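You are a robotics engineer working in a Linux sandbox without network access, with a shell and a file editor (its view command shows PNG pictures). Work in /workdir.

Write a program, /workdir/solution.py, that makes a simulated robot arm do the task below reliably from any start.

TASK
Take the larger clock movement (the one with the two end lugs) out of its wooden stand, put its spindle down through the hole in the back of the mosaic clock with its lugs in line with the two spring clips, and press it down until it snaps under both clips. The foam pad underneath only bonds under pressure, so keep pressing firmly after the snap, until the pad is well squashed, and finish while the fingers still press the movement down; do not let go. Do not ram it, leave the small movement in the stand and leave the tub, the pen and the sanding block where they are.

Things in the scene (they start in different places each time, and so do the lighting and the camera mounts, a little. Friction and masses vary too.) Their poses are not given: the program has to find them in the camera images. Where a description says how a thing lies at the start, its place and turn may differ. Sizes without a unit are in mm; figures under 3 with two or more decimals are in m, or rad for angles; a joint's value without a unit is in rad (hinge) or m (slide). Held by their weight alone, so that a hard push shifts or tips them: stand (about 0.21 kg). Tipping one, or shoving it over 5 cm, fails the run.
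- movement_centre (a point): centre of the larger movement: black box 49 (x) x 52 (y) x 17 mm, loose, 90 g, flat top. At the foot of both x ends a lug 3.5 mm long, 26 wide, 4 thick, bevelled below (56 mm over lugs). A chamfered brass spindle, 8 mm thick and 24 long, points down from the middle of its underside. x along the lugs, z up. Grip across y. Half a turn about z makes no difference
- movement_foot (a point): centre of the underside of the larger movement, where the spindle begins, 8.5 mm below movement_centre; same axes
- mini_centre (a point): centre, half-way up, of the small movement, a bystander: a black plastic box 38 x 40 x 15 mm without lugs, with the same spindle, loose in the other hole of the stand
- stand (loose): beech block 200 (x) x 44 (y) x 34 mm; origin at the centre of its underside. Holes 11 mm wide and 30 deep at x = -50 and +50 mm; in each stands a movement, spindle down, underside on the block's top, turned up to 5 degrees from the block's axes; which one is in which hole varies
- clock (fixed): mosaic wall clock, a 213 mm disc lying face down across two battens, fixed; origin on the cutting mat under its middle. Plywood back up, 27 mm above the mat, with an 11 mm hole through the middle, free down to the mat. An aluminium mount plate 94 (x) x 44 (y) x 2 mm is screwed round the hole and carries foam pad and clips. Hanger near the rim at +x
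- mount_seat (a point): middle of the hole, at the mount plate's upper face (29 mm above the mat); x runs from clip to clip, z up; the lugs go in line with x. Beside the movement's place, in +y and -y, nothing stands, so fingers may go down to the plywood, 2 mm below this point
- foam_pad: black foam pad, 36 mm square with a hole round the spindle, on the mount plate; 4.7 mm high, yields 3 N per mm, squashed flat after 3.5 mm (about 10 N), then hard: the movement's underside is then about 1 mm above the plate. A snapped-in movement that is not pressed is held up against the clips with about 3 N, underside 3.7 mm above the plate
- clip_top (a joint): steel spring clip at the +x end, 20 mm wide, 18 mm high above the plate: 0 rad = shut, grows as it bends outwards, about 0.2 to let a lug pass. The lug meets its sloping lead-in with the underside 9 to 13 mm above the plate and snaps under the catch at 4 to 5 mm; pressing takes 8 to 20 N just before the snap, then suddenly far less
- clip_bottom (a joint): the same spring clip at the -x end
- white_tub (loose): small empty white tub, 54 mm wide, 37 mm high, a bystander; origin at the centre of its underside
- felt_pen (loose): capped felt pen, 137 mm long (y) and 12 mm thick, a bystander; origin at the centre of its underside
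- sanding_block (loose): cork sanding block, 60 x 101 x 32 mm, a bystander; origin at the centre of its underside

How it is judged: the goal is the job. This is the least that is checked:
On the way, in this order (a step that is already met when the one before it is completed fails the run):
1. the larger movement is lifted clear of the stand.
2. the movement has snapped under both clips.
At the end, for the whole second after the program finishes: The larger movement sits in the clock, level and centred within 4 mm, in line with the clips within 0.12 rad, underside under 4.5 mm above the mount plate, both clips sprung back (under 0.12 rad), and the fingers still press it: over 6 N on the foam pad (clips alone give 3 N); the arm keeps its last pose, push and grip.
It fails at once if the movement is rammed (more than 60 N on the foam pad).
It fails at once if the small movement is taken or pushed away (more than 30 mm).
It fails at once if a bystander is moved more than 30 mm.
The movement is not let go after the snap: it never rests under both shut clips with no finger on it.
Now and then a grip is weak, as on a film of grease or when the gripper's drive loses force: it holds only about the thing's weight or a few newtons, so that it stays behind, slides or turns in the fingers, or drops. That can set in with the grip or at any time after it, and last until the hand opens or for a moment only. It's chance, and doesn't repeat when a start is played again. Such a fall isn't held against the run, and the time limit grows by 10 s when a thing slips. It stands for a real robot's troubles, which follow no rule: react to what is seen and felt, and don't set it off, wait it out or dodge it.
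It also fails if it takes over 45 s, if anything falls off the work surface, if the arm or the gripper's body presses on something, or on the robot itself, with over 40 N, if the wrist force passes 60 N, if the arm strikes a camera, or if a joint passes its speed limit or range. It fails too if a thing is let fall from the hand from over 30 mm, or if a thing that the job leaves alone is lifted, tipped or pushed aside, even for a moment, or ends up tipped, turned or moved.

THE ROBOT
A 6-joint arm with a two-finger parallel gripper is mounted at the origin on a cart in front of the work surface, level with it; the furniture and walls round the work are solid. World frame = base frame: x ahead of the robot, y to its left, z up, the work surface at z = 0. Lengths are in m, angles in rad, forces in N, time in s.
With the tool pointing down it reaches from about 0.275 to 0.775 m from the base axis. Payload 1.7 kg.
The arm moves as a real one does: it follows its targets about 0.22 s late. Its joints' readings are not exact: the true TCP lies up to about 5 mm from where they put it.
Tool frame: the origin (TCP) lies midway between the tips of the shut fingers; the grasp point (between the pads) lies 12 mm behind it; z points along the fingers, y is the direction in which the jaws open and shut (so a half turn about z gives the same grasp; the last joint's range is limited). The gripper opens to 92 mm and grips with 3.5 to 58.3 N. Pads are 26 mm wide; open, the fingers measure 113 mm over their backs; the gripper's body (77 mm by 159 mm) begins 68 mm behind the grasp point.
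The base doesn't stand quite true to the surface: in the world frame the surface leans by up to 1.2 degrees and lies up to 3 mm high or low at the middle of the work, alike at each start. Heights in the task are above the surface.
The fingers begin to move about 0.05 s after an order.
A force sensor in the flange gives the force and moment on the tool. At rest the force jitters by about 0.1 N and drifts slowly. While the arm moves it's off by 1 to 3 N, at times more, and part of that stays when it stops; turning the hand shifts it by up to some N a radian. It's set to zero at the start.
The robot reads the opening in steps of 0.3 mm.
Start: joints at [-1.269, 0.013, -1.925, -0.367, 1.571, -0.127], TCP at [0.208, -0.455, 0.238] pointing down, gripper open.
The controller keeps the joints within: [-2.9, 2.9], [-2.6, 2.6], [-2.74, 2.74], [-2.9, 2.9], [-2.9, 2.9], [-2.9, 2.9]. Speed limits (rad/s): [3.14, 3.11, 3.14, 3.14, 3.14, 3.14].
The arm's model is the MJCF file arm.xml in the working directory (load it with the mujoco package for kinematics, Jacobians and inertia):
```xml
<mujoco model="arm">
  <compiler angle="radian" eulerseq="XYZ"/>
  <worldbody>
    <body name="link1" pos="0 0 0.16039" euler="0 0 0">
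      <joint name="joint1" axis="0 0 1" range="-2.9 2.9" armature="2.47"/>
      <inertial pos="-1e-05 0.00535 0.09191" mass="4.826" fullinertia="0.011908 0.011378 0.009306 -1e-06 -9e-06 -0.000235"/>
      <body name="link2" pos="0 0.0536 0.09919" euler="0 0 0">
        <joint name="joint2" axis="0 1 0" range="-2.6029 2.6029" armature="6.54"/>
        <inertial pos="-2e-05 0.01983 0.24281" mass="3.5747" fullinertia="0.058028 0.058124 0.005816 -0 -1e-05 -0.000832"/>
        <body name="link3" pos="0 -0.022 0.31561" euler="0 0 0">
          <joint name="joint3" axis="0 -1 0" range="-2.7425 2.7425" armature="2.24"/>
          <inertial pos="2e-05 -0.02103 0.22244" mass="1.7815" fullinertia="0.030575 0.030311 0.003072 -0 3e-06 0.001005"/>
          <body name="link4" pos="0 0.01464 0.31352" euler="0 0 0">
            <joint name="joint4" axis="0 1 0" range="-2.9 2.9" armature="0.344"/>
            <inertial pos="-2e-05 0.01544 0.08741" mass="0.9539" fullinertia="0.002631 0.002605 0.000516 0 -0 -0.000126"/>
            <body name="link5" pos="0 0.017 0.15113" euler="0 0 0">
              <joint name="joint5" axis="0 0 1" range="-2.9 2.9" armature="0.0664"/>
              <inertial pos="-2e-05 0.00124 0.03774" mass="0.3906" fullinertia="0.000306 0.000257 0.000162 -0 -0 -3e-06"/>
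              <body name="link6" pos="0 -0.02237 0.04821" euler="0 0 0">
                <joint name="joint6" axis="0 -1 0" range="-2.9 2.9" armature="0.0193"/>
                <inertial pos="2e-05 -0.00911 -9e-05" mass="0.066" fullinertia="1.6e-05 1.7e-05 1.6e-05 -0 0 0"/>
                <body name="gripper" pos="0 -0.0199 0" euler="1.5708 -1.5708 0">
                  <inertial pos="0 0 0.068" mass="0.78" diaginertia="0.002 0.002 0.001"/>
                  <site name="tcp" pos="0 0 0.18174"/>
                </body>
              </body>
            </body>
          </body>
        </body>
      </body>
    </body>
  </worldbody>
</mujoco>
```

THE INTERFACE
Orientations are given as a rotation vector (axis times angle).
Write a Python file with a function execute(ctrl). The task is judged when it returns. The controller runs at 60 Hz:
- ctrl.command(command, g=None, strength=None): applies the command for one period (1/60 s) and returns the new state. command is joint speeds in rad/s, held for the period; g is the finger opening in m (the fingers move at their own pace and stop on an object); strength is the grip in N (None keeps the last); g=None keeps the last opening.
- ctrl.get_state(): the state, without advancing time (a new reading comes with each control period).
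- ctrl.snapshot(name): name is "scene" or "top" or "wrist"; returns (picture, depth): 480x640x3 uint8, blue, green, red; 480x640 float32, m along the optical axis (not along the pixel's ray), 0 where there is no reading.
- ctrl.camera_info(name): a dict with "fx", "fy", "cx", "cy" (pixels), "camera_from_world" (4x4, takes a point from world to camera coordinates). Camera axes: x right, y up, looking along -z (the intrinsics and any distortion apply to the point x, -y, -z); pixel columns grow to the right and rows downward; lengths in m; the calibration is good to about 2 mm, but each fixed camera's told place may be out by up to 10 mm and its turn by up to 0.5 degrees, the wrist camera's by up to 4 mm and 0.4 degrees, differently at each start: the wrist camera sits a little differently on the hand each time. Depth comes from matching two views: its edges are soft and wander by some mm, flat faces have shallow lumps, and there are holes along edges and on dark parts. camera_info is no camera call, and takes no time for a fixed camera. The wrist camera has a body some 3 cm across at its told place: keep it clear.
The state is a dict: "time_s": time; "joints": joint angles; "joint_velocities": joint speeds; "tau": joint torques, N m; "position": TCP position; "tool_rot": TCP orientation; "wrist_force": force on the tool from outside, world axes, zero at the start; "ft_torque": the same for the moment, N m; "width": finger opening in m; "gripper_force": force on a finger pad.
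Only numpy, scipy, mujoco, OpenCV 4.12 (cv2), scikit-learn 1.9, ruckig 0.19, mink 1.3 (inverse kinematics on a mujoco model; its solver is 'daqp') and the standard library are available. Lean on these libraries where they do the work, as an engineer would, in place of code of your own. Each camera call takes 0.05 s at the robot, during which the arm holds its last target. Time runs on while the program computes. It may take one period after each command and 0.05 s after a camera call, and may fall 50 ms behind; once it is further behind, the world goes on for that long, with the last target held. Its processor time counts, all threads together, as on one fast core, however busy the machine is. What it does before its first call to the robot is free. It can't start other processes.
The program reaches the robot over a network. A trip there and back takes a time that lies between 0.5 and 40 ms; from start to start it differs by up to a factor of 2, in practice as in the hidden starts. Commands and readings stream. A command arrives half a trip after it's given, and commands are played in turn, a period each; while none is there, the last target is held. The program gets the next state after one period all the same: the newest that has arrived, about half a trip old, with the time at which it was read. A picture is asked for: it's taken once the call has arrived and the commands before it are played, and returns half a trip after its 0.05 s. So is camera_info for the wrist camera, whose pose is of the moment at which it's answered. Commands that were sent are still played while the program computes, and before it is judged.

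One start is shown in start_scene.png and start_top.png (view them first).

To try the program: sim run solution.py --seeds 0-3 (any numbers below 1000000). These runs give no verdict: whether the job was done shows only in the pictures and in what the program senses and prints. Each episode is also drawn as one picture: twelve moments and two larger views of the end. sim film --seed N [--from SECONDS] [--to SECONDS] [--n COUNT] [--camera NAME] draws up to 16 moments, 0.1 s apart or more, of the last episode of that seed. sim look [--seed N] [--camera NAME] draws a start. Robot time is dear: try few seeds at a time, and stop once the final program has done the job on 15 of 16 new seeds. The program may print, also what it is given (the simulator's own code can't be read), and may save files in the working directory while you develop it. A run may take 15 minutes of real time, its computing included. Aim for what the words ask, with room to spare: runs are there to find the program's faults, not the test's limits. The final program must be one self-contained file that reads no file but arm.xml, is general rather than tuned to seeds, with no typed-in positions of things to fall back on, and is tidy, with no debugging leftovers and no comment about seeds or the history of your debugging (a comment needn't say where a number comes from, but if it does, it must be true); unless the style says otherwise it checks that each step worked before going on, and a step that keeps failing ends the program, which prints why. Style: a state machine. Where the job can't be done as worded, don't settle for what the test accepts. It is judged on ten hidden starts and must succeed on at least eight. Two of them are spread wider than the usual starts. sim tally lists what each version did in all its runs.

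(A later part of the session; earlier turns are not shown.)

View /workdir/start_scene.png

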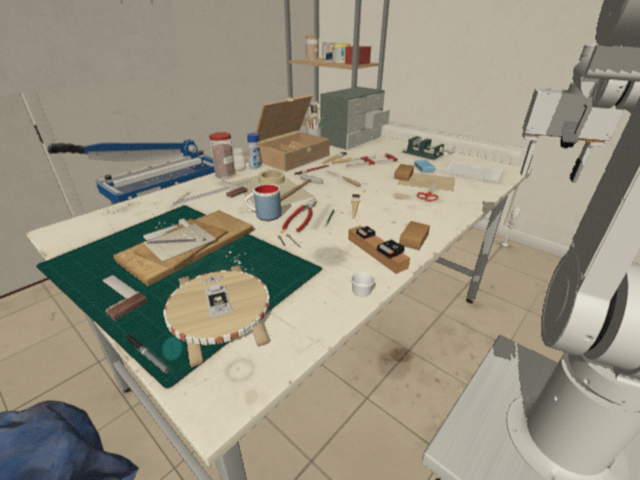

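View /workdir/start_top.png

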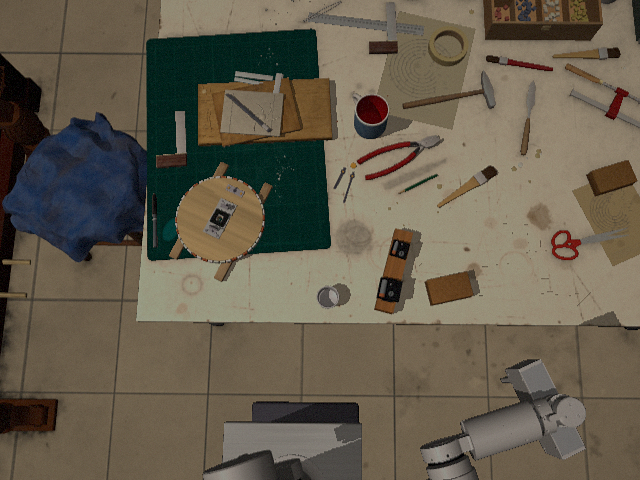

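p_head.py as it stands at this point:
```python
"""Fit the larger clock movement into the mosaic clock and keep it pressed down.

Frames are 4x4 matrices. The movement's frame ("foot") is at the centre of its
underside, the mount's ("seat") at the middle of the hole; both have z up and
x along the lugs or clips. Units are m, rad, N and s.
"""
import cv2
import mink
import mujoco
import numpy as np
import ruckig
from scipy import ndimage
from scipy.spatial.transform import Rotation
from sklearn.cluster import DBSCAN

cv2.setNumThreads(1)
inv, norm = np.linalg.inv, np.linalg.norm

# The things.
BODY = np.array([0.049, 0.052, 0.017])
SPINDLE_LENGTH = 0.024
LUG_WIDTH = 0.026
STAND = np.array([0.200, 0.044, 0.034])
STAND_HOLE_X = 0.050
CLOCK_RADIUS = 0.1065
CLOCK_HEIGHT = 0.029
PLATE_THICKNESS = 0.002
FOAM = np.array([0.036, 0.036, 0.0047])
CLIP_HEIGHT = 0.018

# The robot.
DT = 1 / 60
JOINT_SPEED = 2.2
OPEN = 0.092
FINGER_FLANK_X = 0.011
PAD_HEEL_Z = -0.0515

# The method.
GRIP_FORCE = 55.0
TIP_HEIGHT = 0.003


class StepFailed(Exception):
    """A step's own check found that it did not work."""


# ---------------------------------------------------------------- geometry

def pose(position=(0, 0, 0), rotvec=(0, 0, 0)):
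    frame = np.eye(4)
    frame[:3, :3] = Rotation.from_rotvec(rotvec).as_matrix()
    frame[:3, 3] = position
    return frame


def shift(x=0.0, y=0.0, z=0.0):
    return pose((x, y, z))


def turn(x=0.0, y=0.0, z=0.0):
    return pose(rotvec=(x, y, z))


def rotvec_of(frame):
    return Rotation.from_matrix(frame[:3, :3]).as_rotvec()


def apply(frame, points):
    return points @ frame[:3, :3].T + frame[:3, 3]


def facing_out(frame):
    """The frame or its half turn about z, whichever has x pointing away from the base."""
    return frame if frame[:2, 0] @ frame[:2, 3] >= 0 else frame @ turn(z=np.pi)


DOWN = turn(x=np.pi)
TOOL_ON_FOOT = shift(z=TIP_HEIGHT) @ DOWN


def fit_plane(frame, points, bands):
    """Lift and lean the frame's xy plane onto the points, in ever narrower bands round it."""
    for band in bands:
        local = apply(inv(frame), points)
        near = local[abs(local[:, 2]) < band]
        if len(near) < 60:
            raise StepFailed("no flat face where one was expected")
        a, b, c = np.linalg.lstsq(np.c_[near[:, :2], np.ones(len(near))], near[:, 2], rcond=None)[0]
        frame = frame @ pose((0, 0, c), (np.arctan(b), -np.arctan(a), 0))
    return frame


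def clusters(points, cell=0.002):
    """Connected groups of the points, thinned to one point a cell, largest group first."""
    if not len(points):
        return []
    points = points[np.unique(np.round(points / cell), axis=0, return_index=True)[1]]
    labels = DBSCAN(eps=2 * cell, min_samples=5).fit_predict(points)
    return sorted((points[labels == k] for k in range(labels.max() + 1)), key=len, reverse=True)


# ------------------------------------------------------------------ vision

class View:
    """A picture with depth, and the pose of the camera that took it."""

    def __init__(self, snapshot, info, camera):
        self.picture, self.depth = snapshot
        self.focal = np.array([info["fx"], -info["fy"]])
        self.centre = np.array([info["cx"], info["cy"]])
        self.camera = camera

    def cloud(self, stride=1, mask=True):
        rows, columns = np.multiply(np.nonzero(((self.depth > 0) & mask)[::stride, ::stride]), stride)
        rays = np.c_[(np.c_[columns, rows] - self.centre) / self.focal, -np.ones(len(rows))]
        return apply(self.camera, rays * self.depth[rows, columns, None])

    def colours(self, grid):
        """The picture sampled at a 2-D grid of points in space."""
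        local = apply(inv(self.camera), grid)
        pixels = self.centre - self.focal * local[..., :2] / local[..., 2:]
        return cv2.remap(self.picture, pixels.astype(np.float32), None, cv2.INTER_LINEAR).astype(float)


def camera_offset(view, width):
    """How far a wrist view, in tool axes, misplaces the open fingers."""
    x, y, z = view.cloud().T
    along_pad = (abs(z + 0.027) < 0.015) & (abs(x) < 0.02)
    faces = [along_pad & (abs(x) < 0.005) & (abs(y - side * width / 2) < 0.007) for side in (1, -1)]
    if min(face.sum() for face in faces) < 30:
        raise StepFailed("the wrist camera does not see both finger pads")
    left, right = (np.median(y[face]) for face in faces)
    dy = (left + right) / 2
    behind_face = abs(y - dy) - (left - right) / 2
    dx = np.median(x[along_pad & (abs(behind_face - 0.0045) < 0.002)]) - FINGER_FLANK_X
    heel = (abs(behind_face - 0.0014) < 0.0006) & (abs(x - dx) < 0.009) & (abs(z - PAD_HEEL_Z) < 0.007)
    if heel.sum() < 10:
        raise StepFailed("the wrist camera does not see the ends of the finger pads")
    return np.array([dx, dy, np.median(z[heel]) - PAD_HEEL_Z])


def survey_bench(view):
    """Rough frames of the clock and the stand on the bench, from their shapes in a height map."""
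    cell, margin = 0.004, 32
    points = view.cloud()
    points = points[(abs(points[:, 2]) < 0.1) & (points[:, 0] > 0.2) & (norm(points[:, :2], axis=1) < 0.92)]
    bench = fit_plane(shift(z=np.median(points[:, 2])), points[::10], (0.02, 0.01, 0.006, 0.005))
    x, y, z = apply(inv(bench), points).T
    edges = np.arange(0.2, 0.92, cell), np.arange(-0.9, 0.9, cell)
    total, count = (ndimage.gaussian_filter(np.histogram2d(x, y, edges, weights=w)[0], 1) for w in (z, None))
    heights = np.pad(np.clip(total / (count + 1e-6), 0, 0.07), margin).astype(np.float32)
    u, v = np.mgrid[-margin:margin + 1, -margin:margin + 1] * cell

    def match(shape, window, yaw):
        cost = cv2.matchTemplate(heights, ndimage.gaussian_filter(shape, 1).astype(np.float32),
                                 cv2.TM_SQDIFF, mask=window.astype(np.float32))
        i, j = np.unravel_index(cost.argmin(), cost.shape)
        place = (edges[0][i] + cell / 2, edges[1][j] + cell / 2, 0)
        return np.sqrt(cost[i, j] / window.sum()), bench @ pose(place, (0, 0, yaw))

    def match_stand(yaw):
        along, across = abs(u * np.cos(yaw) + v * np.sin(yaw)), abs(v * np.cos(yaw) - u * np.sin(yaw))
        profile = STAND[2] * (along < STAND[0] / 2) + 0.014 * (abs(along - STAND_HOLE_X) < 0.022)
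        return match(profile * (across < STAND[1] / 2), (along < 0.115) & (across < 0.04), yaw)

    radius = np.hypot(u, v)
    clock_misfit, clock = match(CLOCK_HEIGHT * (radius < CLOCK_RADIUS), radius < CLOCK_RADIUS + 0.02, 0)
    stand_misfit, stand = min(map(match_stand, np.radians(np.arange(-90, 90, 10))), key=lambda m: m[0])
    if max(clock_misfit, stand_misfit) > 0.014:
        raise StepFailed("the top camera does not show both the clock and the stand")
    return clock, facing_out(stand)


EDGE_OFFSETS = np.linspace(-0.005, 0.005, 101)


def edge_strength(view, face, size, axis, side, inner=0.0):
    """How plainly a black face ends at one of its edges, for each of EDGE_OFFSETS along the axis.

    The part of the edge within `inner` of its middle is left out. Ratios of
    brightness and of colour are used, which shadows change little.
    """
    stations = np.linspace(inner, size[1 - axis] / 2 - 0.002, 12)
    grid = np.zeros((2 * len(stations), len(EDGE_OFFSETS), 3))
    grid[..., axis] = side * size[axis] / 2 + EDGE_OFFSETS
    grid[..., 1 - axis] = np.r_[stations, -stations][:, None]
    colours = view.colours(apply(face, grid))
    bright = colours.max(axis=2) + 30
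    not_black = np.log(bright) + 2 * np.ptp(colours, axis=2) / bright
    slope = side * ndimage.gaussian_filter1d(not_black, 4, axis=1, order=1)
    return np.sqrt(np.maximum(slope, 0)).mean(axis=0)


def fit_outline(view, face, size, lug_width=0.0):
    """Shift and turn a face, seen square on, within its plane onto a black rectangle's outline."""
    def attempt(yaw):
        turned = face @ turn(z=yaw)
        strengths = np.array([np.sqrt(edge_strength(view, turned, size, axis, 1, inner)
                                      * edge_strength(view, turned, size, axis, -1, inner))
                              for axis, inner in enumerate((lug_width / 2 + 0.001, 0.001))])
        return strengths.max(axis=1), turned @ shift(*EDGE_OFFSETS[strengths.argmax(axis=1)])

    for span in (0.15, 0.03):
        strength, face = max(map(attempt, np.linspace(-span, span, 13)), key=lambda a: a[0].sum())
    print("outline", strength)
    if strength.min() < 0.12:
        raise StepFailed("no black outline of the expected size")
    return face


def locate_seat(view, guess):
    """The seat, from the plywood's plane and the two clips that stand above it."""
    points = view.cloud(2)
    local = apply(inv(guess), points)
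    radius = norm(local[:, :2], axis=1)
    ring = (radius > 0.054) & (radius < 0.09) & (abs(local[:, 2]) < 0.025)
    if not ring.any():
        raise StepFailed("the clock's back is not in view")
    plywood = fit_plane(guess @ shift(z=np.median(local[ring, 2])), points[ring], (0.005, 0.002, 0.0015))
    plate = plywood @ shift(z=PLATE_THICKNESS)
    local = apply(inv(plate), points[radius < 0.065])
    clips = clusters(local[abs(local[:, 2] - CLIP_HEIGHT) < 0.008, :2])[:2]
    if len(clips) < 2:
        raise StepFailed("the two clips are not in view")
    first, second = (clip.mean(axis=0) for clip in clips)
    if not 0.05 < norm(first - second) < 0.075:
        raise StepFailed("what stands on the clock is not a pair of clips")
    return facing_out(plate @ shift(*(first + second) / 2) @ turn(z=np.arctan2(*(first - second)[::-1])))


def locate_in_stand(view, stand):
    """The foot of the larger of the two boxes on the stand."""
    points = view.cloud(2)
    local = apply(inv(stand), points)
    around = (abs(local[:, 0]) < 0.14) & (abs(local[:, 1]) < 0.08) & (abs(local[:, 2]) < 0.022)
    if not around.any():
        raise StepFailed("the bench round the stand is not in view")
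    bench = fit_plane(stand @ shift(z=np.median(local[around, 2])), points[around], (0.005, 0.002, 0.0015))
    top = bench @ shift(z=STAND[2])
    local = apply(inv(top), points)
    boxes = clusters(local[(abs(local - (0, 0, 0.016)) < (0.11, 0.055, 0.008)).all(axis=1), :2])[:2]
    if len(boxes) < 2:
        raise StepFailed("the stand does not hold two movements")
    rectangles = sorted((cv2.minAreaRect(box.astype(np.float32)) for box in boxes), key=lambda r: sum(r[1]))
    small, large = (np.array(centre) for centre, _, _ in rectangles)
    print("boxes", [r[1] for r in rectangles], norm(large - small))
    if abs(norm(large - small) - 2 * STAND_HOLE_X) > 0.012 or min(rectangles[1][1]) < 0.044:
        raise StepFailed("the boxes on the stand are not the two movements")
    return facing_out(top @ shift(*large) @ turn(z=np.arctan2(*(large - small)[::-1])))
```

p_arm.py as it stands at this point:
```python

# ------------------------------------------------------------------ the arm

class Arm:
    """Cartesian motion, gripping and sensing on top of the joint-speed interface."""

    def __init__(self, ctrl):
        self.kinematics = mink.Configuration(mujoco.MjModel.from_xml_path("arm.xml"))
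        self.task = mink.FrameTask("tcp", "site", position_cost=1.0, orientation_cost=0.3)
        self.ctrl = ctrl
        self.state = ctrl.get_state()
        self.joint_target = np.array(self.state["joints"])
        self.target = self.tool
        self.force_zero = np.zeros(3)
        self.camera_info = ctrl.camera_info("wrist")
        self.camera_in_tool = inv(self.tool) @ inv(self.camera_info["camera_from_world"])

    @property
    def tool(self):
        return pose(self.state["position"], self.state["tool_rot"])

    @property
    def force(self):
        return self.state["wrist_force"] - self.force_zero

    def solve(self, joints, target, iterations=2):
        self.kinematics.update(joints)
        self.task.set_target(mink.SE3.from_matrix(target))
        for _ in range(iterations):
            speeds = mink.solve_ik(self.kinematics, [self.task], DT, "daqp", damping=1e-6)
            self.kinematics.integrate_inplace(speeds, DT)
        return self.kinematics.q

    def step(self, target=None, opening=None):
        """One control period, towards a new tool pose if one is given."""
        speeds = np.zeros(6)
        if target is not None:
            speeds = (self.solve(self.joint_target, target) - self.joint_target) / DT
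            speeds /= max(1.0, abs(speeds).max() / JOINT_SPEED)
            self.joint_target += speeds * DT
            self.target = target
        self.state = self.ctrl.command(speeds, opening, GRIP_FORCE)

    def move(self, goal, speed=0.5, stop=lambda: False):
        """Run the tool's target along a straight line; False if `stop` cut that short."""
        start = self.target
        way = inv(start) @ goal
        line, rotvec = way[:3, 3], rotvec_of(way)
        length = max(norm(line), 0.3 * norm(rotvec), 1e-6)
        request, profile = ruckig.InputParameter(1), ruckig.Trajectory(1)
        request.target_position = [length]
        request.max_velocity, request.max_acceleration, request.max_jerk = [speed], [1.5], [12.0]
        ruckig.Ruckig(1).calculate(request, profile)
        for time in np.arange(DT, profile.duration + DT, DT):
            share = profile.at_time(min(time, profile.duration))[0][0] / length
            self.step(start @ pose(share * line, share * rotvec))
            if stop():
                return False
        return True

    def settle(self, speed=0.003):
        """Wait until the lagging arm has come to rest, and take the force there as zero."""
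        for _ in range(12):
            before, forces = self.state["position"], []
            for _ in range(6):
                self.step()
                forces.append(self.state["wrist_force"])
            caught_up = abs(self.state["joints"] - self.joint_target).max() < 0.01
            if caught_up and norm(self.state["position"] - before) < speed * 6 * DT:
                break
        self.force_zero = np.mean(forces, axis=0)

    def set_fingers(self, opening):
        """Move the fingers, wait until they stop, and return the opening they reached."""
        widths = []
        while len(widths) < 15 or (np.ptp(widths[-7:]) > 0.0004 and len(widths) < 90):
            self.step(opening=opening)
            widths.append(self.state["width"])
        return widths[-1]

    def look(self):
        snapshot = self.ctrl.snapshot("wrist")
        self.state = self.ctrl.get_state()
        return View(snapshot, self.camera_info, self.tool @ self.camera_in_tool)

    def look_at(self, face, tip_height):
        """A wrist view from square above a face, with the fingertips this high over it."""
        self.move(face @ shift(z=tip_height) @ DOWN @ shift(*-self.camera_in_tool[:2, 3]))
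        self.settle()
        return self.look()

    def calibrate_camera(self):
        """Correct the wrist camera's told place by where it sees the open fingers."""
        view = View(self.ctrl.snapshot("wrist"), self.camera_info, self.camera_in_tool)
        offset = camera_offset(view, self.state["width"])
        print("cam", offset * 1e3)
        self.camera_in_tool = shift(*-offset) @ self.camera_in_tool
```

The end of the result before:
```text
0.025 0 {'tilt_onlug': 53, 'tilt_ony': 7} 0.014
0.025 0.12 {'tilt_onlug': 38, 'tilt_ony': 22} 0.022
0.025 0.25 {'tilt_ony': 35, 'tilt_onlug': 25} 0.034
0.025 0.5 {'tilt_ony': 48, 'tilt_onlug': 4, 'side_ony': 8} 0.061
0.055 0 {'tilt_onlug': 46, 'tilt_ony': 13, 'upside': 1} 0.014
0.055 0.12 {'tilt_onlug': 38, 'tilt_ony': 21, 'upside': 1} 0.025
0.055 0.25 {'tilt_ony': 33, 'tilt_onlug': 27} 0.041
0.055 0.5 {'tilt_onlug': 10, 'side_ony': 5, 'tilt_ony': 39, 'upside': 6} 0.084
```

```bash
cd /workdir; cat > solution.py <<'E'
"""Fit the larger clock movement into the mosaic clock and keep it pressed down.

The top camera finds the clock and the stand roughly; the wrist camera, checked
against the fingers, measures the mount, the movement and how it lies in the
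hand; the wrist force guards the insertion and governs the press. The states
and their order are in `Job`.

Frames are 4x4 matrices. The movement's frame ("foot") is at the centre of its
underside, the mount's ("seat") at the middle of the hole; both have z up and
x along the lugs or clips. Units are m, rad, N and s.
"""
from collections import Counter
from enum import Enum, auto

import cv2
import mink
import mujoco
import numpy as np
import ruckig
from numpy.linalg import inv, norm
from scipy import ndimage
from scipy.spatial.transform import Rotation
from sklearn.cluster import DBSCAN
from sklearn.linear_model import RANSACRegressor

# The things.
BODY = np.array([0.049, 0.052, 0.017])
LUG_WIDTH = 0.026
SPINDLE_LENGTH = 0.024
STAND = np.array([0.200, 0.044, 0.034])
STAND_HOLE_X = 0.050
CLOCK_RADIUS = 0.1065
CLOCK_HEIGHT = 0.029
PLATE_THICKNESS = 0.002
FOAM = np.array([0.036, 0.036, 0.0047])
CLIP_HEIGHT = 0.018

# The robot.
DT = 1 / 60
JOINT_SPEED = 2.2
JOINT_MARGIN = 0.1
FINGER_FLANK_X = 0.011      # the fingers' side that faces the wrist camera, in the tool frame
PAD_HEEL_Z = -0.0515        # the rear end of the finger pads, in the tool frame

# The grip.
GRIP_FORCE = 55.0
APPROACH_OPENING = 0.072
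EMPTY_OPENING = 0.044       # fingers closer than this do not hold the larger movement
TIP_HEIGHT = 0.003          # fingertips over the movement's underside
FALLEN_TIP_HEIGHT = 0.0085  # the same for a fallen movement, whose lugs may face the fingers
FALLEN_PITCH = 0.26         # the hand leans this much less than a fallen movement does
UPRIGHT_TILT = 0.35

# Heights of the movement's underside over the mount plate.
CARRY_HEIGHT = 0.056
HOVER_HEIGHT = 0.036
THREADED_HEIGHT = 0.016     # spindle in the hole, lugs still over the clips
CATCH_HEIGHT = 0.007        # below this the clips may have caught the lugs
SQUASHED_HEIGHT = 0.003

# Forces.
BUMP_FORCE = 7.0
SNAP_FORCE = 28.0
BOND_FORCE = 18.0
FIRM_FORCE = 13.0           # more than it takes to squash the foam flat
LEAN_FORCE = 7.0
BOND_TIME = 1.0
COMPLIANCE = 0.00015        # how far the target leads the tool per N of force error
MAX_LEAD = 0.0022


class StepFailed(Exception):
    """A step's own check found that it did not work."""


class MovementLost(StepFailed):
    """The movement is no longer in the hand."""


# ---------------------------------------------------------------- geometry

def pose(position=(0, 0, 0), rotvec=(0, 0, 0)):
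    frame = np.eye(4)
    frame[:3, :3] = Rotation.from_rotvec(rotvec).as_matrix()
    frame[:3, 3] = position
    return frame


def shift(x=0.0, y=0.0, z=0.0):
    return pose((x, y, z))


def turn(x=0.0, y=0.0, z=0.0):
    return pose(rotvec=(x, y, z))


DOWN = turn(x=np.pi)        # between a frame with z up and a tool that points down


def rotvec_of(frame):
    return Rotation.from_matrix(frame[:3, :3]).as_rotvec()


def tilt_of(frame):
    return np.arccos(np.clip(frame[2, 2], -1, 1))


def apply(frame, points):
    return points @ frame[:3, :3].T + frame[:3, 3]


def facing_out(frame):
    """The frame or its half turn about z, whichever has x pointing away from the base."""
    return frame if frame[:2, 0] @ frame[:2, 3] >= 0 else frame @ turn(z=np.pi)


def fit_plane(frame, points, bands):
    """Lift and lean the frame's xy plane onto the points, in ever narrower bands round it."""
    for band in bands:
        local = apply(inv(frame), points)
        near = local[abs(local[:, 2]) < band]
        if len(near) < 60:
            raise StepFailed("no flat face where one was expected")
        a, b, c = np.linalg.lstsq(np.c_[near[:, :2], np.ones(len(near))], near[:, 2], rcond=None)[0]
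        frame = frame @ pose((0, 0, c), (np.arctan(b), -np.arctan(a), 0))
    return frame


def dominant_slope(places, heights, tolerance):
    """Slopes and offset of the line or plane that most of the heights lie on."""
    fit = RANSACRegressor(residual_threshold=tolerance, max_trials=40, stop_probability=1, random_state=0)
    plane = fit.fit(places, heights).estimator_
    return plane.coef_, plane.intercept_


def clusters(points, cell=0.002):
    """Connected groups of the points, thinned to one point a cell, largest group first."""
    if not len(points):
        return []
    points = points[np.unique(np.round(points / cell), axis=0, return_index=True)[1]]
    labels = DBSCAN(eps=2 * cell, min_samples=5).fit_predict(points)
    return sorted((points[labels == k] for k in range(labels.max() + 1)), key=len, reverse=True)


# ------------------------------------------------------------------ vision

class View:
    """A picture with depth, and the pose of the camera that took it."""

    def __init__(self, snapshot, info, camera):
        self.picture, self.depth = snapshot
        self.focal = np.array([info["fx"], -info["fy"]])
        self.centre = np.array([info["cx"], info["cy"]])
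        self.camera = camera

    def cloud(self, stride=1, mask=True):
        rows, columns = np.multiply(np.nonzero(((self.depth > 0) & mask)[::stride, ::stride]), stride)
        rays = np.c_[(np.c_[columns, rows] - self.centre) / self.focal, -np.ones(len(rows))]
        return apply(self.camera, rays * self.depth[rows, columns, None])

    def colours(self, grid):
        """The picture sampled at a 2-D grid of points in space."""
        local = apply(inv(self.camera), grid)
        pixels = self.centre - self.focal * local[..., :2] / local[..., 2:]
        return cv2.remap(self.picture, pixels.astype(np.float32), None, cv2.INTER_LINEAR).astype(float)


def camera_offset(view, width):
    """How far a wrist view, in the tool frame, misplaces the open fingers."""
    x, y, z = view.cloud().T
    along_pad = (abs(z + 0.027) < 0.015) & (abs(x) < 0.02)
    faces = [along_pad & (abs(x) < 0.005) & (abs(y - side * width / 2) < 0.007) for side in (1, -1)]
    if min(face.sum() for face in faces) < 30:
        raise StepFailed("the wrist camera does not see both finger pads")
    left, right = (np.median(y[face]) for face in faces)
    dy = (left + right) / 2
    behind_face = abs(y - dy) - (left - right) / 2
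    dx = np.median(x[along_pad & (abs(behind_face - 0.0045) < 0.002)]) - FINGER_FLANK_X
    heel = (abs(behind_face - 0.0014) < 0.0006) & (abs(x - dx) < 0.009) & (abs(z - PAD_HEEL_Z) < 0.007)
    if heel.sum() < 10:
        raise StepFailed("the wrist camera does not see the ends of the finger pads")
    return np.array([dx, dy, np.median(z[heel]) - PAD_HEEL_Z])


def survey_bench(view):
    """Rough frames of the clock and the stand on the bench, from their shapes in a height map."""
    cell, margin = 0.004, 32
    points = view.cloud()
    points = points[(abs(points[:, 2]) < 0.1) & (points[:, 0] > 0.2) & (norm(points[:, :2], axis=1) < 0.92)]
    bench = fit_plane(shift(z=np.median(points[:, 2])), points[::10], (0.02, 0.01, 0.006, 0.005))
    x, y, z = apply(inv(bench), points).T
    edges = np.arange(0.2, 0.92, cell), np.arange(-0.9, 0.9, cell)
    total, count = (ndimage.gaussian_filter(np.histogram2d(x, y, edges, weights=w)[0], 1) for w in (z, None))
    heights = np.pad(np.clip(total / (count + 1e-6), 0, 0.07), margin).astype(np.float32)
    u, v = np.mgrid[-margin:margin + 1, -margin:margin + 1] * cell

    def match(shape, window, yaw):
        cost = cv2.matchTemplate(heights, ndimage.gaussian_filter(shape, 1).astype(np.float32),
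                                 cv2.TM_SQDIFF, mask=window.astype(np.float32))
        i, j = np.unravel_index(cost.argmin(), cost.shape)
        place = (edges[0][i] + cell / 2, edges[1][j] + cell / 2, 0)
        return np.sqrt(cost[i, j] / window.sum()), bench @ pose(place, (0, 0, yaw))

    def match_stand(yaw):
        along, across = abs(u * np.cos(yaw) + v * np.sin(yaw)), abs(v * np.cos(yaw) - u * np.sin(yaw))
        profile = STAND[2] * (along < STAND[0] / 2) + 0.014 * (abs(along - STAND_HOLE_X) < 0.022)
        return match(profile * (across < STAND[1] / 2), (along < 0.115) & (across < 0.04), yaw)

    radius = np.hypot(u, v)
    clock_misfit, clock = match(CLOCK_HEIGHT * (radius < CLOCK_RADIUS), radius < CLOCK_RADIUS + 0.02, 0)
    stand_misfit, stand = min(map(match_stand, np.radians(np.arange(-90, 90, 10))), key=lambda m: m[0])
    if max(clock_misfit, stand_misfit) > 0.014:
        raise StepFailed("the top camera does not show both the clock and the stand")
    return clock, facing_out(stand)


EDGE_OFFSETS = np.linspace(-0.005, 0.005, 101)
PLAIN_EDGE = 0.1


def edge_strength(view, top, size, axis, skip=0.0):
    """How plainly a black box's two ends along an axis show, if it is shifted by each of EDGE_OFFSETS.

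    A width `skip` in the middle of each edge is left out. Ratios of brightness
    and of colour are used, which shadows change little.
    """
    stations = np.linspace(skip / 2 + 0.001, size[1 - axis] / 2 - 0.002, 12)
    eye = apply(inv(top), view.camera[:3, 3])
    strengths = []
    for side in (1, -1):
        grid = np.zeros((2 * len(stations), len(EDGE_OFFSETS), 3))
        grid[..., axis] = side * size[axis] / 2 + EDGE_OFFSETS
        grid[..., 1 - axis] = np.r_[stations, -stations][:, None]
        if side * eye[axis] > size[axis] / 2:       # this end's wall shows, so its lower edge is the outline
            grid[..., 2] = -size[2]
        colours = view.colours(apply(top, grid))
        bright = colours.max(axis=2) + 30
        not_black = np.log(bright) + 2 * np.ptp(colours, axis=2) / bright
        slope = side * ndimage.gaussian_filter1d(not_black, 4, axis=1, order=1)
        strengths.append(np.sqrt(np.maximum(slope, 0)).mean(axis=0))
    return np.sqrt(strengths[0] * strengths[1])


def fit_outline(view, base, size, lug_width=0.0):
    """Shift and turn the frame under a black box, within its plane, onto the box's outline."""
    def attempt(yaw):
        top = base @ shift(z=size[2]) @ turn(z=yaw)
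        strengths = np.array([edge_strength(view, top, size, 0, lug_width), edge_strength(view, top, size, 1)])
        return strengths.max(axis=1), top @ shift(*EDGE_OFFSETS[strengths.argmax(axis=1)], -size[2])

    for span in (0.15, 0.03):
        strength, base = max(map(attempt, np.linspace(-span, span, 13)), key=lambda a: a[0].sum())
    if strength.min() < PLAIN_EDGE:
        raise StepFailed("no black outline of the expected size")
    return base


def locate_seat(view, guess):
    """The seat, from the plywood's plane and the two clips that stand above it."""
    points = view.cloud(2)
    local = apply(inv(guess), points)
    radius = norm(local[:, :2], axis=1)
    ring = (radius > 0.054) & (radius < 0.09) & (abs(local[:, 2]) < 0.025)
    if not ring.any():
        raise StepFailed("the clock's back is not in view")
    plywood = fit_plane(guess @ shift(z=np.median(local[ring, 2])), points[ring], (0.005, 0.002, 0.0015))
    plate = plywood @ shift(z=PLATE_THICKNESS)
    local = apply(inv(plate), points[radius < 0.065])
    clips = clusters(local[abs(local[:, 2] - CLIP_HEIGHT) < 0.008, :2])[:2]
    if len(clips) < 2:
        raise StepFailed("the two clips are not in view")
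    first, second = (clip.mean(axis=0) for clip in clips)
    if not 0.05 < norm(first - second) < 0.075:
        raise StepFailed("what stands on the clock is not a pair of clips")
    return facing_out(plate @ shift(*(first + second) / 2) @ turn(z=np.arctan2(*(first - second)[::-1])))


def locate_in_stand(view, stand):
    """The foot of the larger of the two boxes on the stand."""
    points = view.cloud(2)
    local = apply(inv(stand), points)
    around = (abs(local) < (0.14, 0.08, 0.025)).all(axis=1)
    if not around.any():
        raise StepFailed("the bench round the stand is not in view")
    bench = fit_plane(stand @ shift(z=np.median(local[around, 2])), points[around], (0.005, 0.002, 0.0015))
    top = bench @ shift(z=STAND[2])
    local = apply(inv(top), view.cloud())
    boxes = clusters(local[(abs(local - (0, 0, 0.016)) < (0.11, 0.055, 0.008)).all(axis=1), :2])[:2]
    if len(boxes) < 2:
        raise StepFailed("the stand does not hold two movements")
    rectangles = sorted((cv2.minAreaRect(box.astype(np.float32)) for box in boxes), key=lambda r: sum(r[1]))
    small, large = (np.array(centre) for centre, _, _ in rectangles)
    if abs(norm(large - small) - 2 * STAND_HOLE_X) > 0.012 or not fits_body(rectangles[1][1]):
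        raise StepFailed("the boxes on the stand are not the two movements")
    return facing_out(top @ shift(*large) @ turn(z=np.arctan2(*(large - small)[::-1])))


def fits_body(sides):
    """Whether a rectangle has the size of the larger movement's top."""
    return (abs(np.sort(sides) - BODY[:2]) < 0.0065).all()


def locate_loose(view, spot):
    """The foot, up to quarter turns, of a larger movement that shows its top near a spot on the bench."""
    bright, dim = view.picture.max(axis=2), view.picture.min(axis=2)
    black = (bright < 110) & (bright - dim < 0.3 * bright + 6)
    everything, dark = (apply(inv(spot), view.cloud(mask=mask)) for mask in (True, black))
    for patch in clusters(dark[(abs(dark - (0, 0, 0.055)) < (0.16, 0.16, 0.043)).all(axis=1)])[:5]:
        if len(patch) < 100:
            break
        centre = np.median(patch[:, :2], axis=0)
        slopes, height = dominant_slope(patch[:, :2] - centre, patch[:, 2], 0.0012)
        lean = Rotation.align_vectors([*-slopes, 1], [0, 0, 1])[0]
        plane = pose((*centre, height), lean.as_rotvec())
        local = apply(inv(plane), everything)
        for face in clusters(local[(abs(local + (0, 0, 0.0015)) < (0.06, 0.06, 0.004)).all(axis=1), :2])[:1]:
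            middle, sides, angle = cv2.minAreaRect(face.astype(np.float32))
            if fits_body(sides):
                return spot @ plane @ shift(*middle, -BODY[2]) @ turn(z=np.radians(angle))
    raise StepFailed("the larger movement is not to be seen lying top side up")


def locate_held(view, size):
    """The foot in the tool frame. Between the pads it can only slide in x and z and turn about y."""
    points = apply(DOWN, view.cloud())
    points = points[(abs(points - (0, 0, 0.018)) < (0.05, 0.02, 0.03)).all(axis=1)]
    middle = points[abs(points[:, 0]) < 0.02][::3]
    if len(middle) < 300:
        raise MovementLost("the camera sees nothing between the fingers")
    (slope,), height = dominant_slope(middle[:, :1], middle[:, 2], 0.0006)
    top = DOWN @ shift(z=height) @ turn(y=-np.arctan(slope))
    local = apply(inv(top) @ DOWN, points)
    top = top @ shift(x=np.percentile(local[abs(local[:, 2]) < 0.0015, 0], (2, 98)).mean())
    strength = edge_strength(view, top, size, 0, LUG_WIDTH)
    if strength.max() > PLAIN_EDGE:
        top = top @ shift(x=EDGE_OFFSETS[strength.argmax()])
    return top @ shift(z=-size[2])


# ----------------------------------------------------------------- the arm

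class Arm:
    """Cartesian motion, gripping and sensing on top of the joint-speed interface."""

    def __init__(self, ctrl):
        model = mujoco.MjModel.from_xml_path("arm.xml")
        model.jnt_range += (JOINT_MARGIN, -JOINT_MARGIN)
        self.kinematics = mink.Configuration(model)
        self.limits = [mink.ConfigurationLimit(model)]
        self.task = mink.FrameTask("tcp", "site", position_cost=1.0, orientation_cost=0.3, lm_damping=1.0)
        self.ctrl = ctrl
        self.state = ctrl.get_state()
        self.joint_target = np.array(self.state["joints"])
        self.target = self.tool
        self.force_zero = np.zeros(3)
        self.smooth_force = np.zeros(3)
        self.camera_info = ctrl.camera_info("wrist")
        self.camera_in_tool = inv(self.tool) @ inv(self.camera_info["camera_from_world"])

    @property
    def tool(self):
        return pose(self.state["position"], self.state["tool_rot"])

    @property
    def force(self):
        return self.smooth_force - self.force_zero

    @property
    def width(self):
        return self.state["width"]

    def tare(self):
        self.force_zero = self.smooth_force.copy()

    def bumped(self):
        return norm(self.force) > BUMP_FORCE

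    def solve(self, target, iterations=2):
        self.kinematics.update(self.joint_target)
        self.task.set_target(mink.SE3.from_matrix(target))
        for _ in range(iterations):
            speeds = mink.solve_ik(self.kinematics, [self.task], DT, "daqp", damping=1e-6, limits=self.limits)
            self.kinematics.integrate_inplace(speeds, DT)
        return self.kinematics.q

    def reaches(self, target):
        self.solve(target, 40)
        return norm(self.task.compute_error(self.kinematics)) < 0.001

    def step(self, target=None, opening=None):
        """One control period, towards a new tool pose or finger opening if one is given."""
        speeds = np.zeros(6)
        if target is not None:
            speeds = (self.solve(target) - self.joint_target) / DT
            speeds /= max(1.0, abs(speeds).max() / JOINT_SPEED)
            self.joint_target += speeds * DT
            self.target = target
        self.state = self.ctrl.command(speeds, opening, GRIP_FORCE)
        self.smooth_force += 0.35 * (self.state["wrist_force"] - self.smooth_force)

    def move(self, goal, speed=0.5, stop=lambda: False):
        """Run the tool's target along a straight line; False if `stop` cut that short."""
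        if not self.reaches(goal):
            raise StepFailed("the pose needed is out of the arm's reach")
        start = self.target
        way = inv(start) @ goal
        line, rotvec = way[:3, 3], rotvec_of(way)
        length = max(norm(line), 0.25 * norm(rotvec), 1e-6)
        request, profile = ruckig.InputParameter(1), ruckig.Trajectory(1)
        request.target_position = [length]
        request.max_velocity, request.max_acceleration, request.max_jerk = [speed], [1.5], [12.0]
        ruckig.Ruckig(1).calculate(request, profile)
        for time in np.arange(DT, profile.duration + DT, DT):
            share = profile.at_time(min(time, profile.duration))[0][0] / length
            self.step(start @ pose(share * line, share * rotvec))
            if stop():
                return False
        return True

    def settle(self, stop=lambda: False):
        """Wait until the lagging arm has come to rest; False if `stop` cut that short."""
        trail = []
        for _ in range(round(1.2 / DT)):
            self.step(self.target)
            if stop():
                return False
            trail.append(self.state["position"])
            if len(trail) > 15 and norm(trail[-1] - trail[-7]) < 0.0003:
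                break
        return True

    def feel_to(self, goal, speed):
        """Move to a pose and come to rest there, or back off and return False on touching something."""
        start = self.target
        if self.move(goal, speed, self.bumped) and self.settle(self.bumped):
            return True
        self.move(start)
        return False

    def push(self, anchor, frame, axis, force, opening=None):
        """One period of pushing along an axis of a frame, held softly to an anchor pose on the others."""
        axes = frame[:3, :3]
        error = self.force @ axes
        error[axis] += force
        pull = (anchor[:3, 3] - self.state["position"]) @ axes
        pull[axis] = 0
        target = anchor.copy()
        target[:3, 3] = self.state["position"] + axes @ np.clip(pull + COMPLIANCE * error, -MAX_LEAD, MAX_LEAD)
        self.step(target, opening)

    def set_fingers(self, opening):
        """Move the fingers and wait until they stop."""
        widths = []
        while len(widths) < 15 or (np.ptp(widths[-7:]) > 0.0004 and len(widths) < 90):
            self.step(opening=opening)
            widths.append(self.width)

    def look_in_hand(self):
        """A wrist view in the tool frame."""
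        view = View(self.ctrl.snapshot("wrist"), self.camera_info, self.camera_in_tool)
        self.state = self.ctrl.get_state()
        return view

    def look_at(self, frame, tip_height):
        """A wrist view in the world frame, from square above a frame, with the fingertips this high."""
        self.move(frame @ shift(z=tip_height) @ DOWN @ shift(*-self.camera_in_tool[:2, 3]))
        self.settle()
        view = self.look_in_hand()
        view.camera = self.tool @ view.camera
        return view

    def calibrate_camera(self):
        """Correct the wrist camera's told place by where it sees the open fingers."""
        self.camera_in_tool = shift(*-camera_offset(self.look_in_hand(), self.width)) @ self.camera_in_tool


# ------------------------------------------------------- the state machine

class State(Enum):
    SURVEY = auto()
    FIND_SEAT = auto()
    FIND_MOVEMENT = auto()
    GRASP = auto()
    LIFT = auto()
    CARRY = auto()
    INSERT = auto()
    PRESS = auto()
    BOND = auto()
    ASSESS = auto()
    RELOCATE = auto()
    RENEW_GRIP = auto()
    DONE = auto()


class Job:
    """Each state's method does its step, checks it, and returns the next state or raises StepFailed."""

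    MAX_FAILURES = 4

    def __init__(self, ctrl):
        self.ctrl = ctrl
        self.arm = Arm(ctrl)
        self.clock = self.stand = self.seat = None
        self.foot = None        # where the movement was last known to be
        self.held = None        # its frame in the tool frame, with y across the jaws
        self.crosswise = False  # whether the jaws hold its lug ends, as they may after a fall
        self.failures = Counter()
        self.states = {         # state: (its method, the state that follows a failure)
            State.SURVEY: (self.survey, State.SURVEY),
            State.FIND_SEAT: (self.find_seat, State.FIND_SEAT),
            State.FIND_MOVEMENT: (self.find_movement, State.FIND_MOVEMENT),
            State.GRASP: (self.grasp, State.RELOCATE),
            State.LIFT: (self.lift, State.RELOCATE),
            State.CARRY: (self.carry, State.CARRY),
            State.INSERT: (self.insert, State.INSERT),
            State.PRESS: (self.press, State.ASSESS),
            State.BOND: (self.bond, State.ASSESS),
            State.ASSESS: (self.assess, State.ASSESS),
            State.RELOCATE: (self.relocate, State.RELOCATE),
            State.RENEW_GRIP: (self.renew_grip, State.ASSESS),
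        }

    def run(self):
        state = State.SURVEY
        while state is not State.DONE:
            method, fallback = self.states[state]
            try:
                state = method()
            except StepFailed as failure:
                print(f"{self.arm.state['time_s']:.1f} s: {state.name} failed: {failure}")
                self.failures[state] += 1
                if self.failures[state] >= self.MAX_FAILURES:
                    print(f"Stopping, the job is not done: {state.name} keeps failing.")
                    return
                state = State.RELOCATE if isinstance(failure, MovementLost) else fallback
        print(f"Done: underside {1000 * self.in_seat[2, 3]:.1f} mm over the plate, "
              f"pressed with {self.pressing:.0f} N.")

    @property
    def in_seat(self):
        """The held movement's frame in the seat's."""
        return inv(self.seat) @ self.arm.tool @ self.held

    @property
    def pressing(self):
        return self.arm.force @ self.seat[:3, 2]

    def over_seat(self, height):
        """The tool pose that holds the movement in line with the seat, its underside this high."""
        seat = facing_out(self.seat @ turn(z=np.pi / 2)) if self.crosswise else self.seat
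        return seat @ shift(z=height) @ inv(self.held)

    def hand_empty(self):
        return self.arm.width < EMPTY_OPENING

    def check_held(self):
        """See that the movement is still in the hand, and measure how it lies there."""
        self.foot = self.arm.tool @ self.held
        if self.hand_empty():
            raise MovementLost("the movement has slipped out of the fingers")
        self.held = locate_held(self.arm.look_in_hand(), BODY[[1, 0, 2]] if self.crosswise else BODY)
        self.foot = self.arm.tool @ self.held

    def check_grip(self):
        if self.hand_empty() or self.arm.width > BODY[1] + 0.002:
            raise StepFailed(f"the fingers closed to {1000 * self.arm.width:.0f} mm")
        if self.arm.state["gripper_force"] < GRIP_FORCE / 2:
            raise StepFailed("the fingers grip too weakly")

    def press_down(self, force):
        """One period of pressing, as long as it is the movement and not the fingertips that would bear."""
        self.arm.push(self.over_seat(0), self.seat, 2, -force)
        if apply(inv(self.seat), self.arm.state["position"])[2] < 0.001:
            raise StepFailed("the fingers slid down the movement")

    def survey(self):
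        info = self.ctrl.camera_info("top")
        self.clock, self.stand = survey_bench(View(self.ctrl.snapshot("top"), info, inv(info["camera_from_world"])))
        self.arm.calibrate_camera()
        return State.FIND_SEAT

    def find_seat(self):
        seat = self.clock @ shift(z=CLOCK_HEIGHT)
        for tip_height in (0.09, 0.045):
            view = self.arm.look_at(seat, tip_height)
            seat = locate_seat(view, seat)
        self.seat = fit_outline(view, seat, FOAM)
        return State.FIND_MOVEMENT

    def find_movement(self):
        foot = locate_in_stand(self.arm.look_at(self.stand @ shift(x=0.025), 0.14), self.stand)
        self.foot = fit_outline(self.arm.look_at(foot, 0.052), foot, BODY, LUG_WIDTH)
        return State.GRASP

    def grasp(self):
        arm = self.arm
        grip = shift(z=TIP_HEIGHT) @ DOWN
        if tilt_of(self.foot) > UPRIGHT_TILT:
            grip = shift(z=FALLEN_TIP_HEIGHT) @ turn(y=np.copysign(FALLEN_PITCH, self.foot[2, 0])) @ DOWN
        arm.step(opening=APPROACH_OPENING)
        arm.move(self.foot @ grip @ shift(z=-0.035))
        arm.settle()
        arm.tare()
        if not arm.feel_to(self.foot @ grip, 0.05):
            raise StepFailed("the open fingers touched something")
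        arm.tare()
        arm.set_fingers(0)
        self.check_grip()
        self.held = inv(grip)
        self.crosswise = arm.width < BODY[:2].mean()
        self.check_held()
        in_line = abs(self.in_seat[0, 1]) < 0.2 and not self.crosswise
        return State.PRESS if self.threaded() and in_line else State.LIFT

    def threaded(self):
        """Whether the spindle's tip is down in the clock's hole."""
        tip = apply(self.in_seat, np.array([0, 0, -SPINDLE_LENGTH]))
        return tip[2] < -0.003 and norm(tip[:2]) < 0.007

    def lift(self):
        start = self.foot[2, 3]
        rise = max(CARRY_HEIGHT - self.in_seat[2, 3], 0.04)
        self.arm.move(shift(*rise * self.seat[:3, 2]) @ self.arm.target, 0.1)
        self.arm.settle()
        self.check_held()
        if self.foot[2, 3] - start < SPINDLE_LENGTH:
            raise StepFailed("the movement did not come up with the hand")
        return State.CARRY

    def carry(self):
        if self.arm.move(self.over_seat(CARRY_HEIGHT), 0.25, self.hand_empty):
            self.arm.move(self.over_seat(HOVER_HEIGHT), 0.06, self.hand_empty)
            self.arm.settle(self.hand_empty)
        self.check_held()
        self.arm.tare()
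        return State.INSERT

    def insert(self):
        self.arm.move(self.over_seat(HOVER_HEIGHT), 0.06)
        arrived = self.arm.feel_to(self.over_seat(THREADED_HEIGHT), 0.015)
        if not arrived:
            self.arm.settle()
        self.check_held()
        if not (arrived and self.threaded()):
            raise StepFailed("the spindle did not go into the hole")
        fit_to_press = tilt_of(DOWN @ self.held) < 0.1 and -0.001 < self.held[2, 3] - TIP_HEIGHT < 0.005
        return State.PRESS if fit_to_press and not self.crosswise else State.RELOCATE

    def press(self):
        self.arm.move(self.over_seat(self.in_seat[2, 3]), 0.03)
        for _ in range(round(5 / DT)):
            self.press_down(SNAP_FORCE if self.in_seat[2, 3] > SQUASHED_HEIGHT else BOND_FORCE)
            if self.in_seat[2, 3] < SQUASHED_HEIGHT and self.pressing > FIRM_FORCE:
                return State.BOND
        raise StepFailed("the movement does not go down past the clips")

    def bond(self):
        for _ in range(round(BOND_TIME / DT)):
            self.press_down(BOND_FORCE)
        self.check_held()
        for _ in range(round(0.1 / DT)):
            self.press_down(BOND_FORCE)
        foot = self.in_seat
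        if foot[2, 3] > SQUASHED_HEIGHT or norm(foot[:2, 3]) > 0.0035 or norm(rotvec_of(foot)) > 0.08:
            raise StepFailed("the movement does not sit flat and centred on the foam")
        if self.pressing < FIRM_FORCE:
            raise StepFailed("the pressure on the foam did not hold")
        return State.DONE

    def assess(self):
        """After a failed press: ease off, and see whether the movement may still be let go."""
        for _ in range(round(0.4 / DT)):
            self.arm.push(self.over_seat(0), self.seat, 2, 0)
        self.check_held()
        return State.RENEW_GRIP if self.in_seat[2, 3] < CATCH_HEIGHT else State.RELOCATE

    def relocate(self):
        """Open the hand and find the movement where it rests: in the stand, in the clock, or fallen."""
        arm = self.arm
        arm.set_fingers(APPROACH_OPENING)
        arm.move(shift(z=0.04) @ arm.target, 0.2)
        x, y, _ = apply(inv(self.seat), self.foot[:3, 3])
        spot = self.seat @ shift(x + 0.015, y, -CLOCK_HEIGHT)
        foot = locate_loose(arm.look_at(spot, 0.115 + 0.03 * self.failures[State.RELOCATE]), spot)
        choices = [facing_out(foot @ turn(z=yaw)) for yaw in (0, np.pi / 2)]
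        if tilt_of(foot) > UPRIGHT_TILT:
            self.foot = min(choices, key=lambda choice: abs(choice[2, 1]))
        else:
            lug_axis = self.foot[:3, 1 if self.crosswise else 0]
            foot = max(choices, key=lambda choice: abs(choice[:3, 0] @ lug_axis))
            self.foot = fit_outline(arm.look_at(foot, 0.06), foot, BODY, LUG_WIDTH)
        self.crosswise = False
        return State.GRASP

    def renew_grip(self):
        """Open the hand and grip a snapped-in movement afresh, with one finger leaning on it throughout."""
        arm = self.arm
        anchor = self.seat @ shift(z=SQUASHED_HEIGHT + 0.001 + TIP_HEIGHT) @ DOWN
        opening = arm.width - 0.002
        for goal in (BODY[1] + 0.012, opening):
            for _ in range(round(5 / DT)):
                lean = -arm.force @ self.seat[:3, 1]
                way = np.sign(goal - opening)
                opening += way * np.clip(0.004 * way * (lean - LEAN_FORCE) + 0.008, 0, 0.02) * DT
                arm.push(anchor, self.seat, 1, LEAN_FORCE + 5 * way, opening)
                if abs(goal - opening) < 0.0005:
                    break
        if arm.width > BODY[1] + 0.002:
            raise StepFailed("the hand did not close again")
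        arm.set_fingers(0)
        self.check_grip()
        self.check_held()
        return State.PRESS


def execute(ctrl):
    cv2.setNumThreads(1)
    Job(ctrl).run()
E
cat > an6.py <<'E'
from solution import *
import pickle,glob,time,sys
np.set_printoptions(precision=2,suppress=True,linewidth=150)
def S(T): return np.r_[T[:3,3]*1e3,np.degrees(rotvec_of(T))]
for f in sys.argv[1:]:
    d=pickle.load(open(f,'rb'));print('pred',S(DOWN@d['job']['held']))
    for n,r,ci,cam,st in d['snaps'][-6:]:
        tool=pose(st['position'],st['tool_rot']);t=time.process_time()
        h=locate_held(View(r,ci,inv(tool)@cam),BODY);print(st['time_s'],S(DOWN@h),S(inv(d['job']['seat'])@tool@h),time.process_time()-t)
    n,r,ci,cam,st=d['snaps'][4];t=time.process_time()
    print(S(d['job']['foot']),S(locate_loose(View(r,ci,cam),d['job']['foot']@shift(z=-.032))),time.process_time()-t)
E
OMP_NUM_THREADS=1 OPENBLAS_NUM_THREADS=1 python3 an6.py data/r_*
```

```text
pred [-0.68  0.33 -3.74  0.05  0.11  0.  ]
10.1083 [ 0.03 -0.   -3.56 -0.    0.83 -0.  ] [  -0.02 -323.07    2.71   -0.05    0.97   32.44] 0.11077469400000006
11.1917 [-0.07 -0.   -3.6  -0.    1.01 -0.  ] [  -0.84 -322.73   46.3    -0.07    1.3    32.47] 0.0859925549999998
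13.2417 [ 0.31 -0.   -3.58 -0.    0.34 -0.  ] [ 1.36  0.18 34.07  0.04  0.27 -0.01] 0.0814375730000001
14.8583 [ 0.06 -0.   -3.55 -0.    0.75 -0.  ] [ 1.03  0.22 17.21  0.03  0.7   0.  ] 0.08156168200000002
20.4167 [-0.26 -0.   -3.44 -0.    0.51 -0.  ] [ 1.52  0.83  1.58  0.18  0.23 -0.  ] 0.07888773399999982
22.4667 [-0.35 -0.   -3.58 -0.    0.88 -0.  ] [ 1.44  0.82  1.45  0.18  0.59 -0.  ] 0.09508732699999989
[ 469.31 -152.11   32.69    0.57   -0.53    4.94] [ 468.79 -153.85   31.7    -2.74    1.68   93.78] 0.16414590699999998
pred [-0.45  0.19 -3.64  0.04  0.08 -0.  ]
10.475 [ 0.53 -0.   -3.77 -0.   -0.07  0.  ] [-162.   -308.14    0.98    0.33   -0.29  -29.22] 0.10721519699999993
11.5583 [ 0.65 -0.   -3.6  -0.   -0.29  0.  ] [-162.08 -307.77   45.08    0.32   -0.43  -29.21] 0.08938691200000015
13.6667 [ 0.58 -0.   -3.86 -0.    0.42 -0.  ] [ 2.04 -0.31 34.29 -0.04  0.25 -0.  ] 0.08461019900000011
15.2833 [ 2.12 -0.   -3.64 -0.    0.92 -0.  ] [ 2.93 -0.1  17.04 -0.02  0.86 -0.  ] 0.08437201299999986
20.8333 [ 0.49 -0.   -3.85 -0.    1.24 -0.  ] [ 2.45 -0.34  1.24 -0.1   0.88  0.  ] 0.08590610700000001
22.8833 [ 0.56 -0.   -3.78 -0.    0.28 -0.  ] [ 2.51 -0.34  1.28 -0.09 -0.07  0.  ] 0.08498198900000009
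[ 597.27 -147.08   35.35    0.51   -0.65   -3.27] [ 598.24 -147.88   35.45    0.72   -0.83   -3.23] 0.15267754499999997
```

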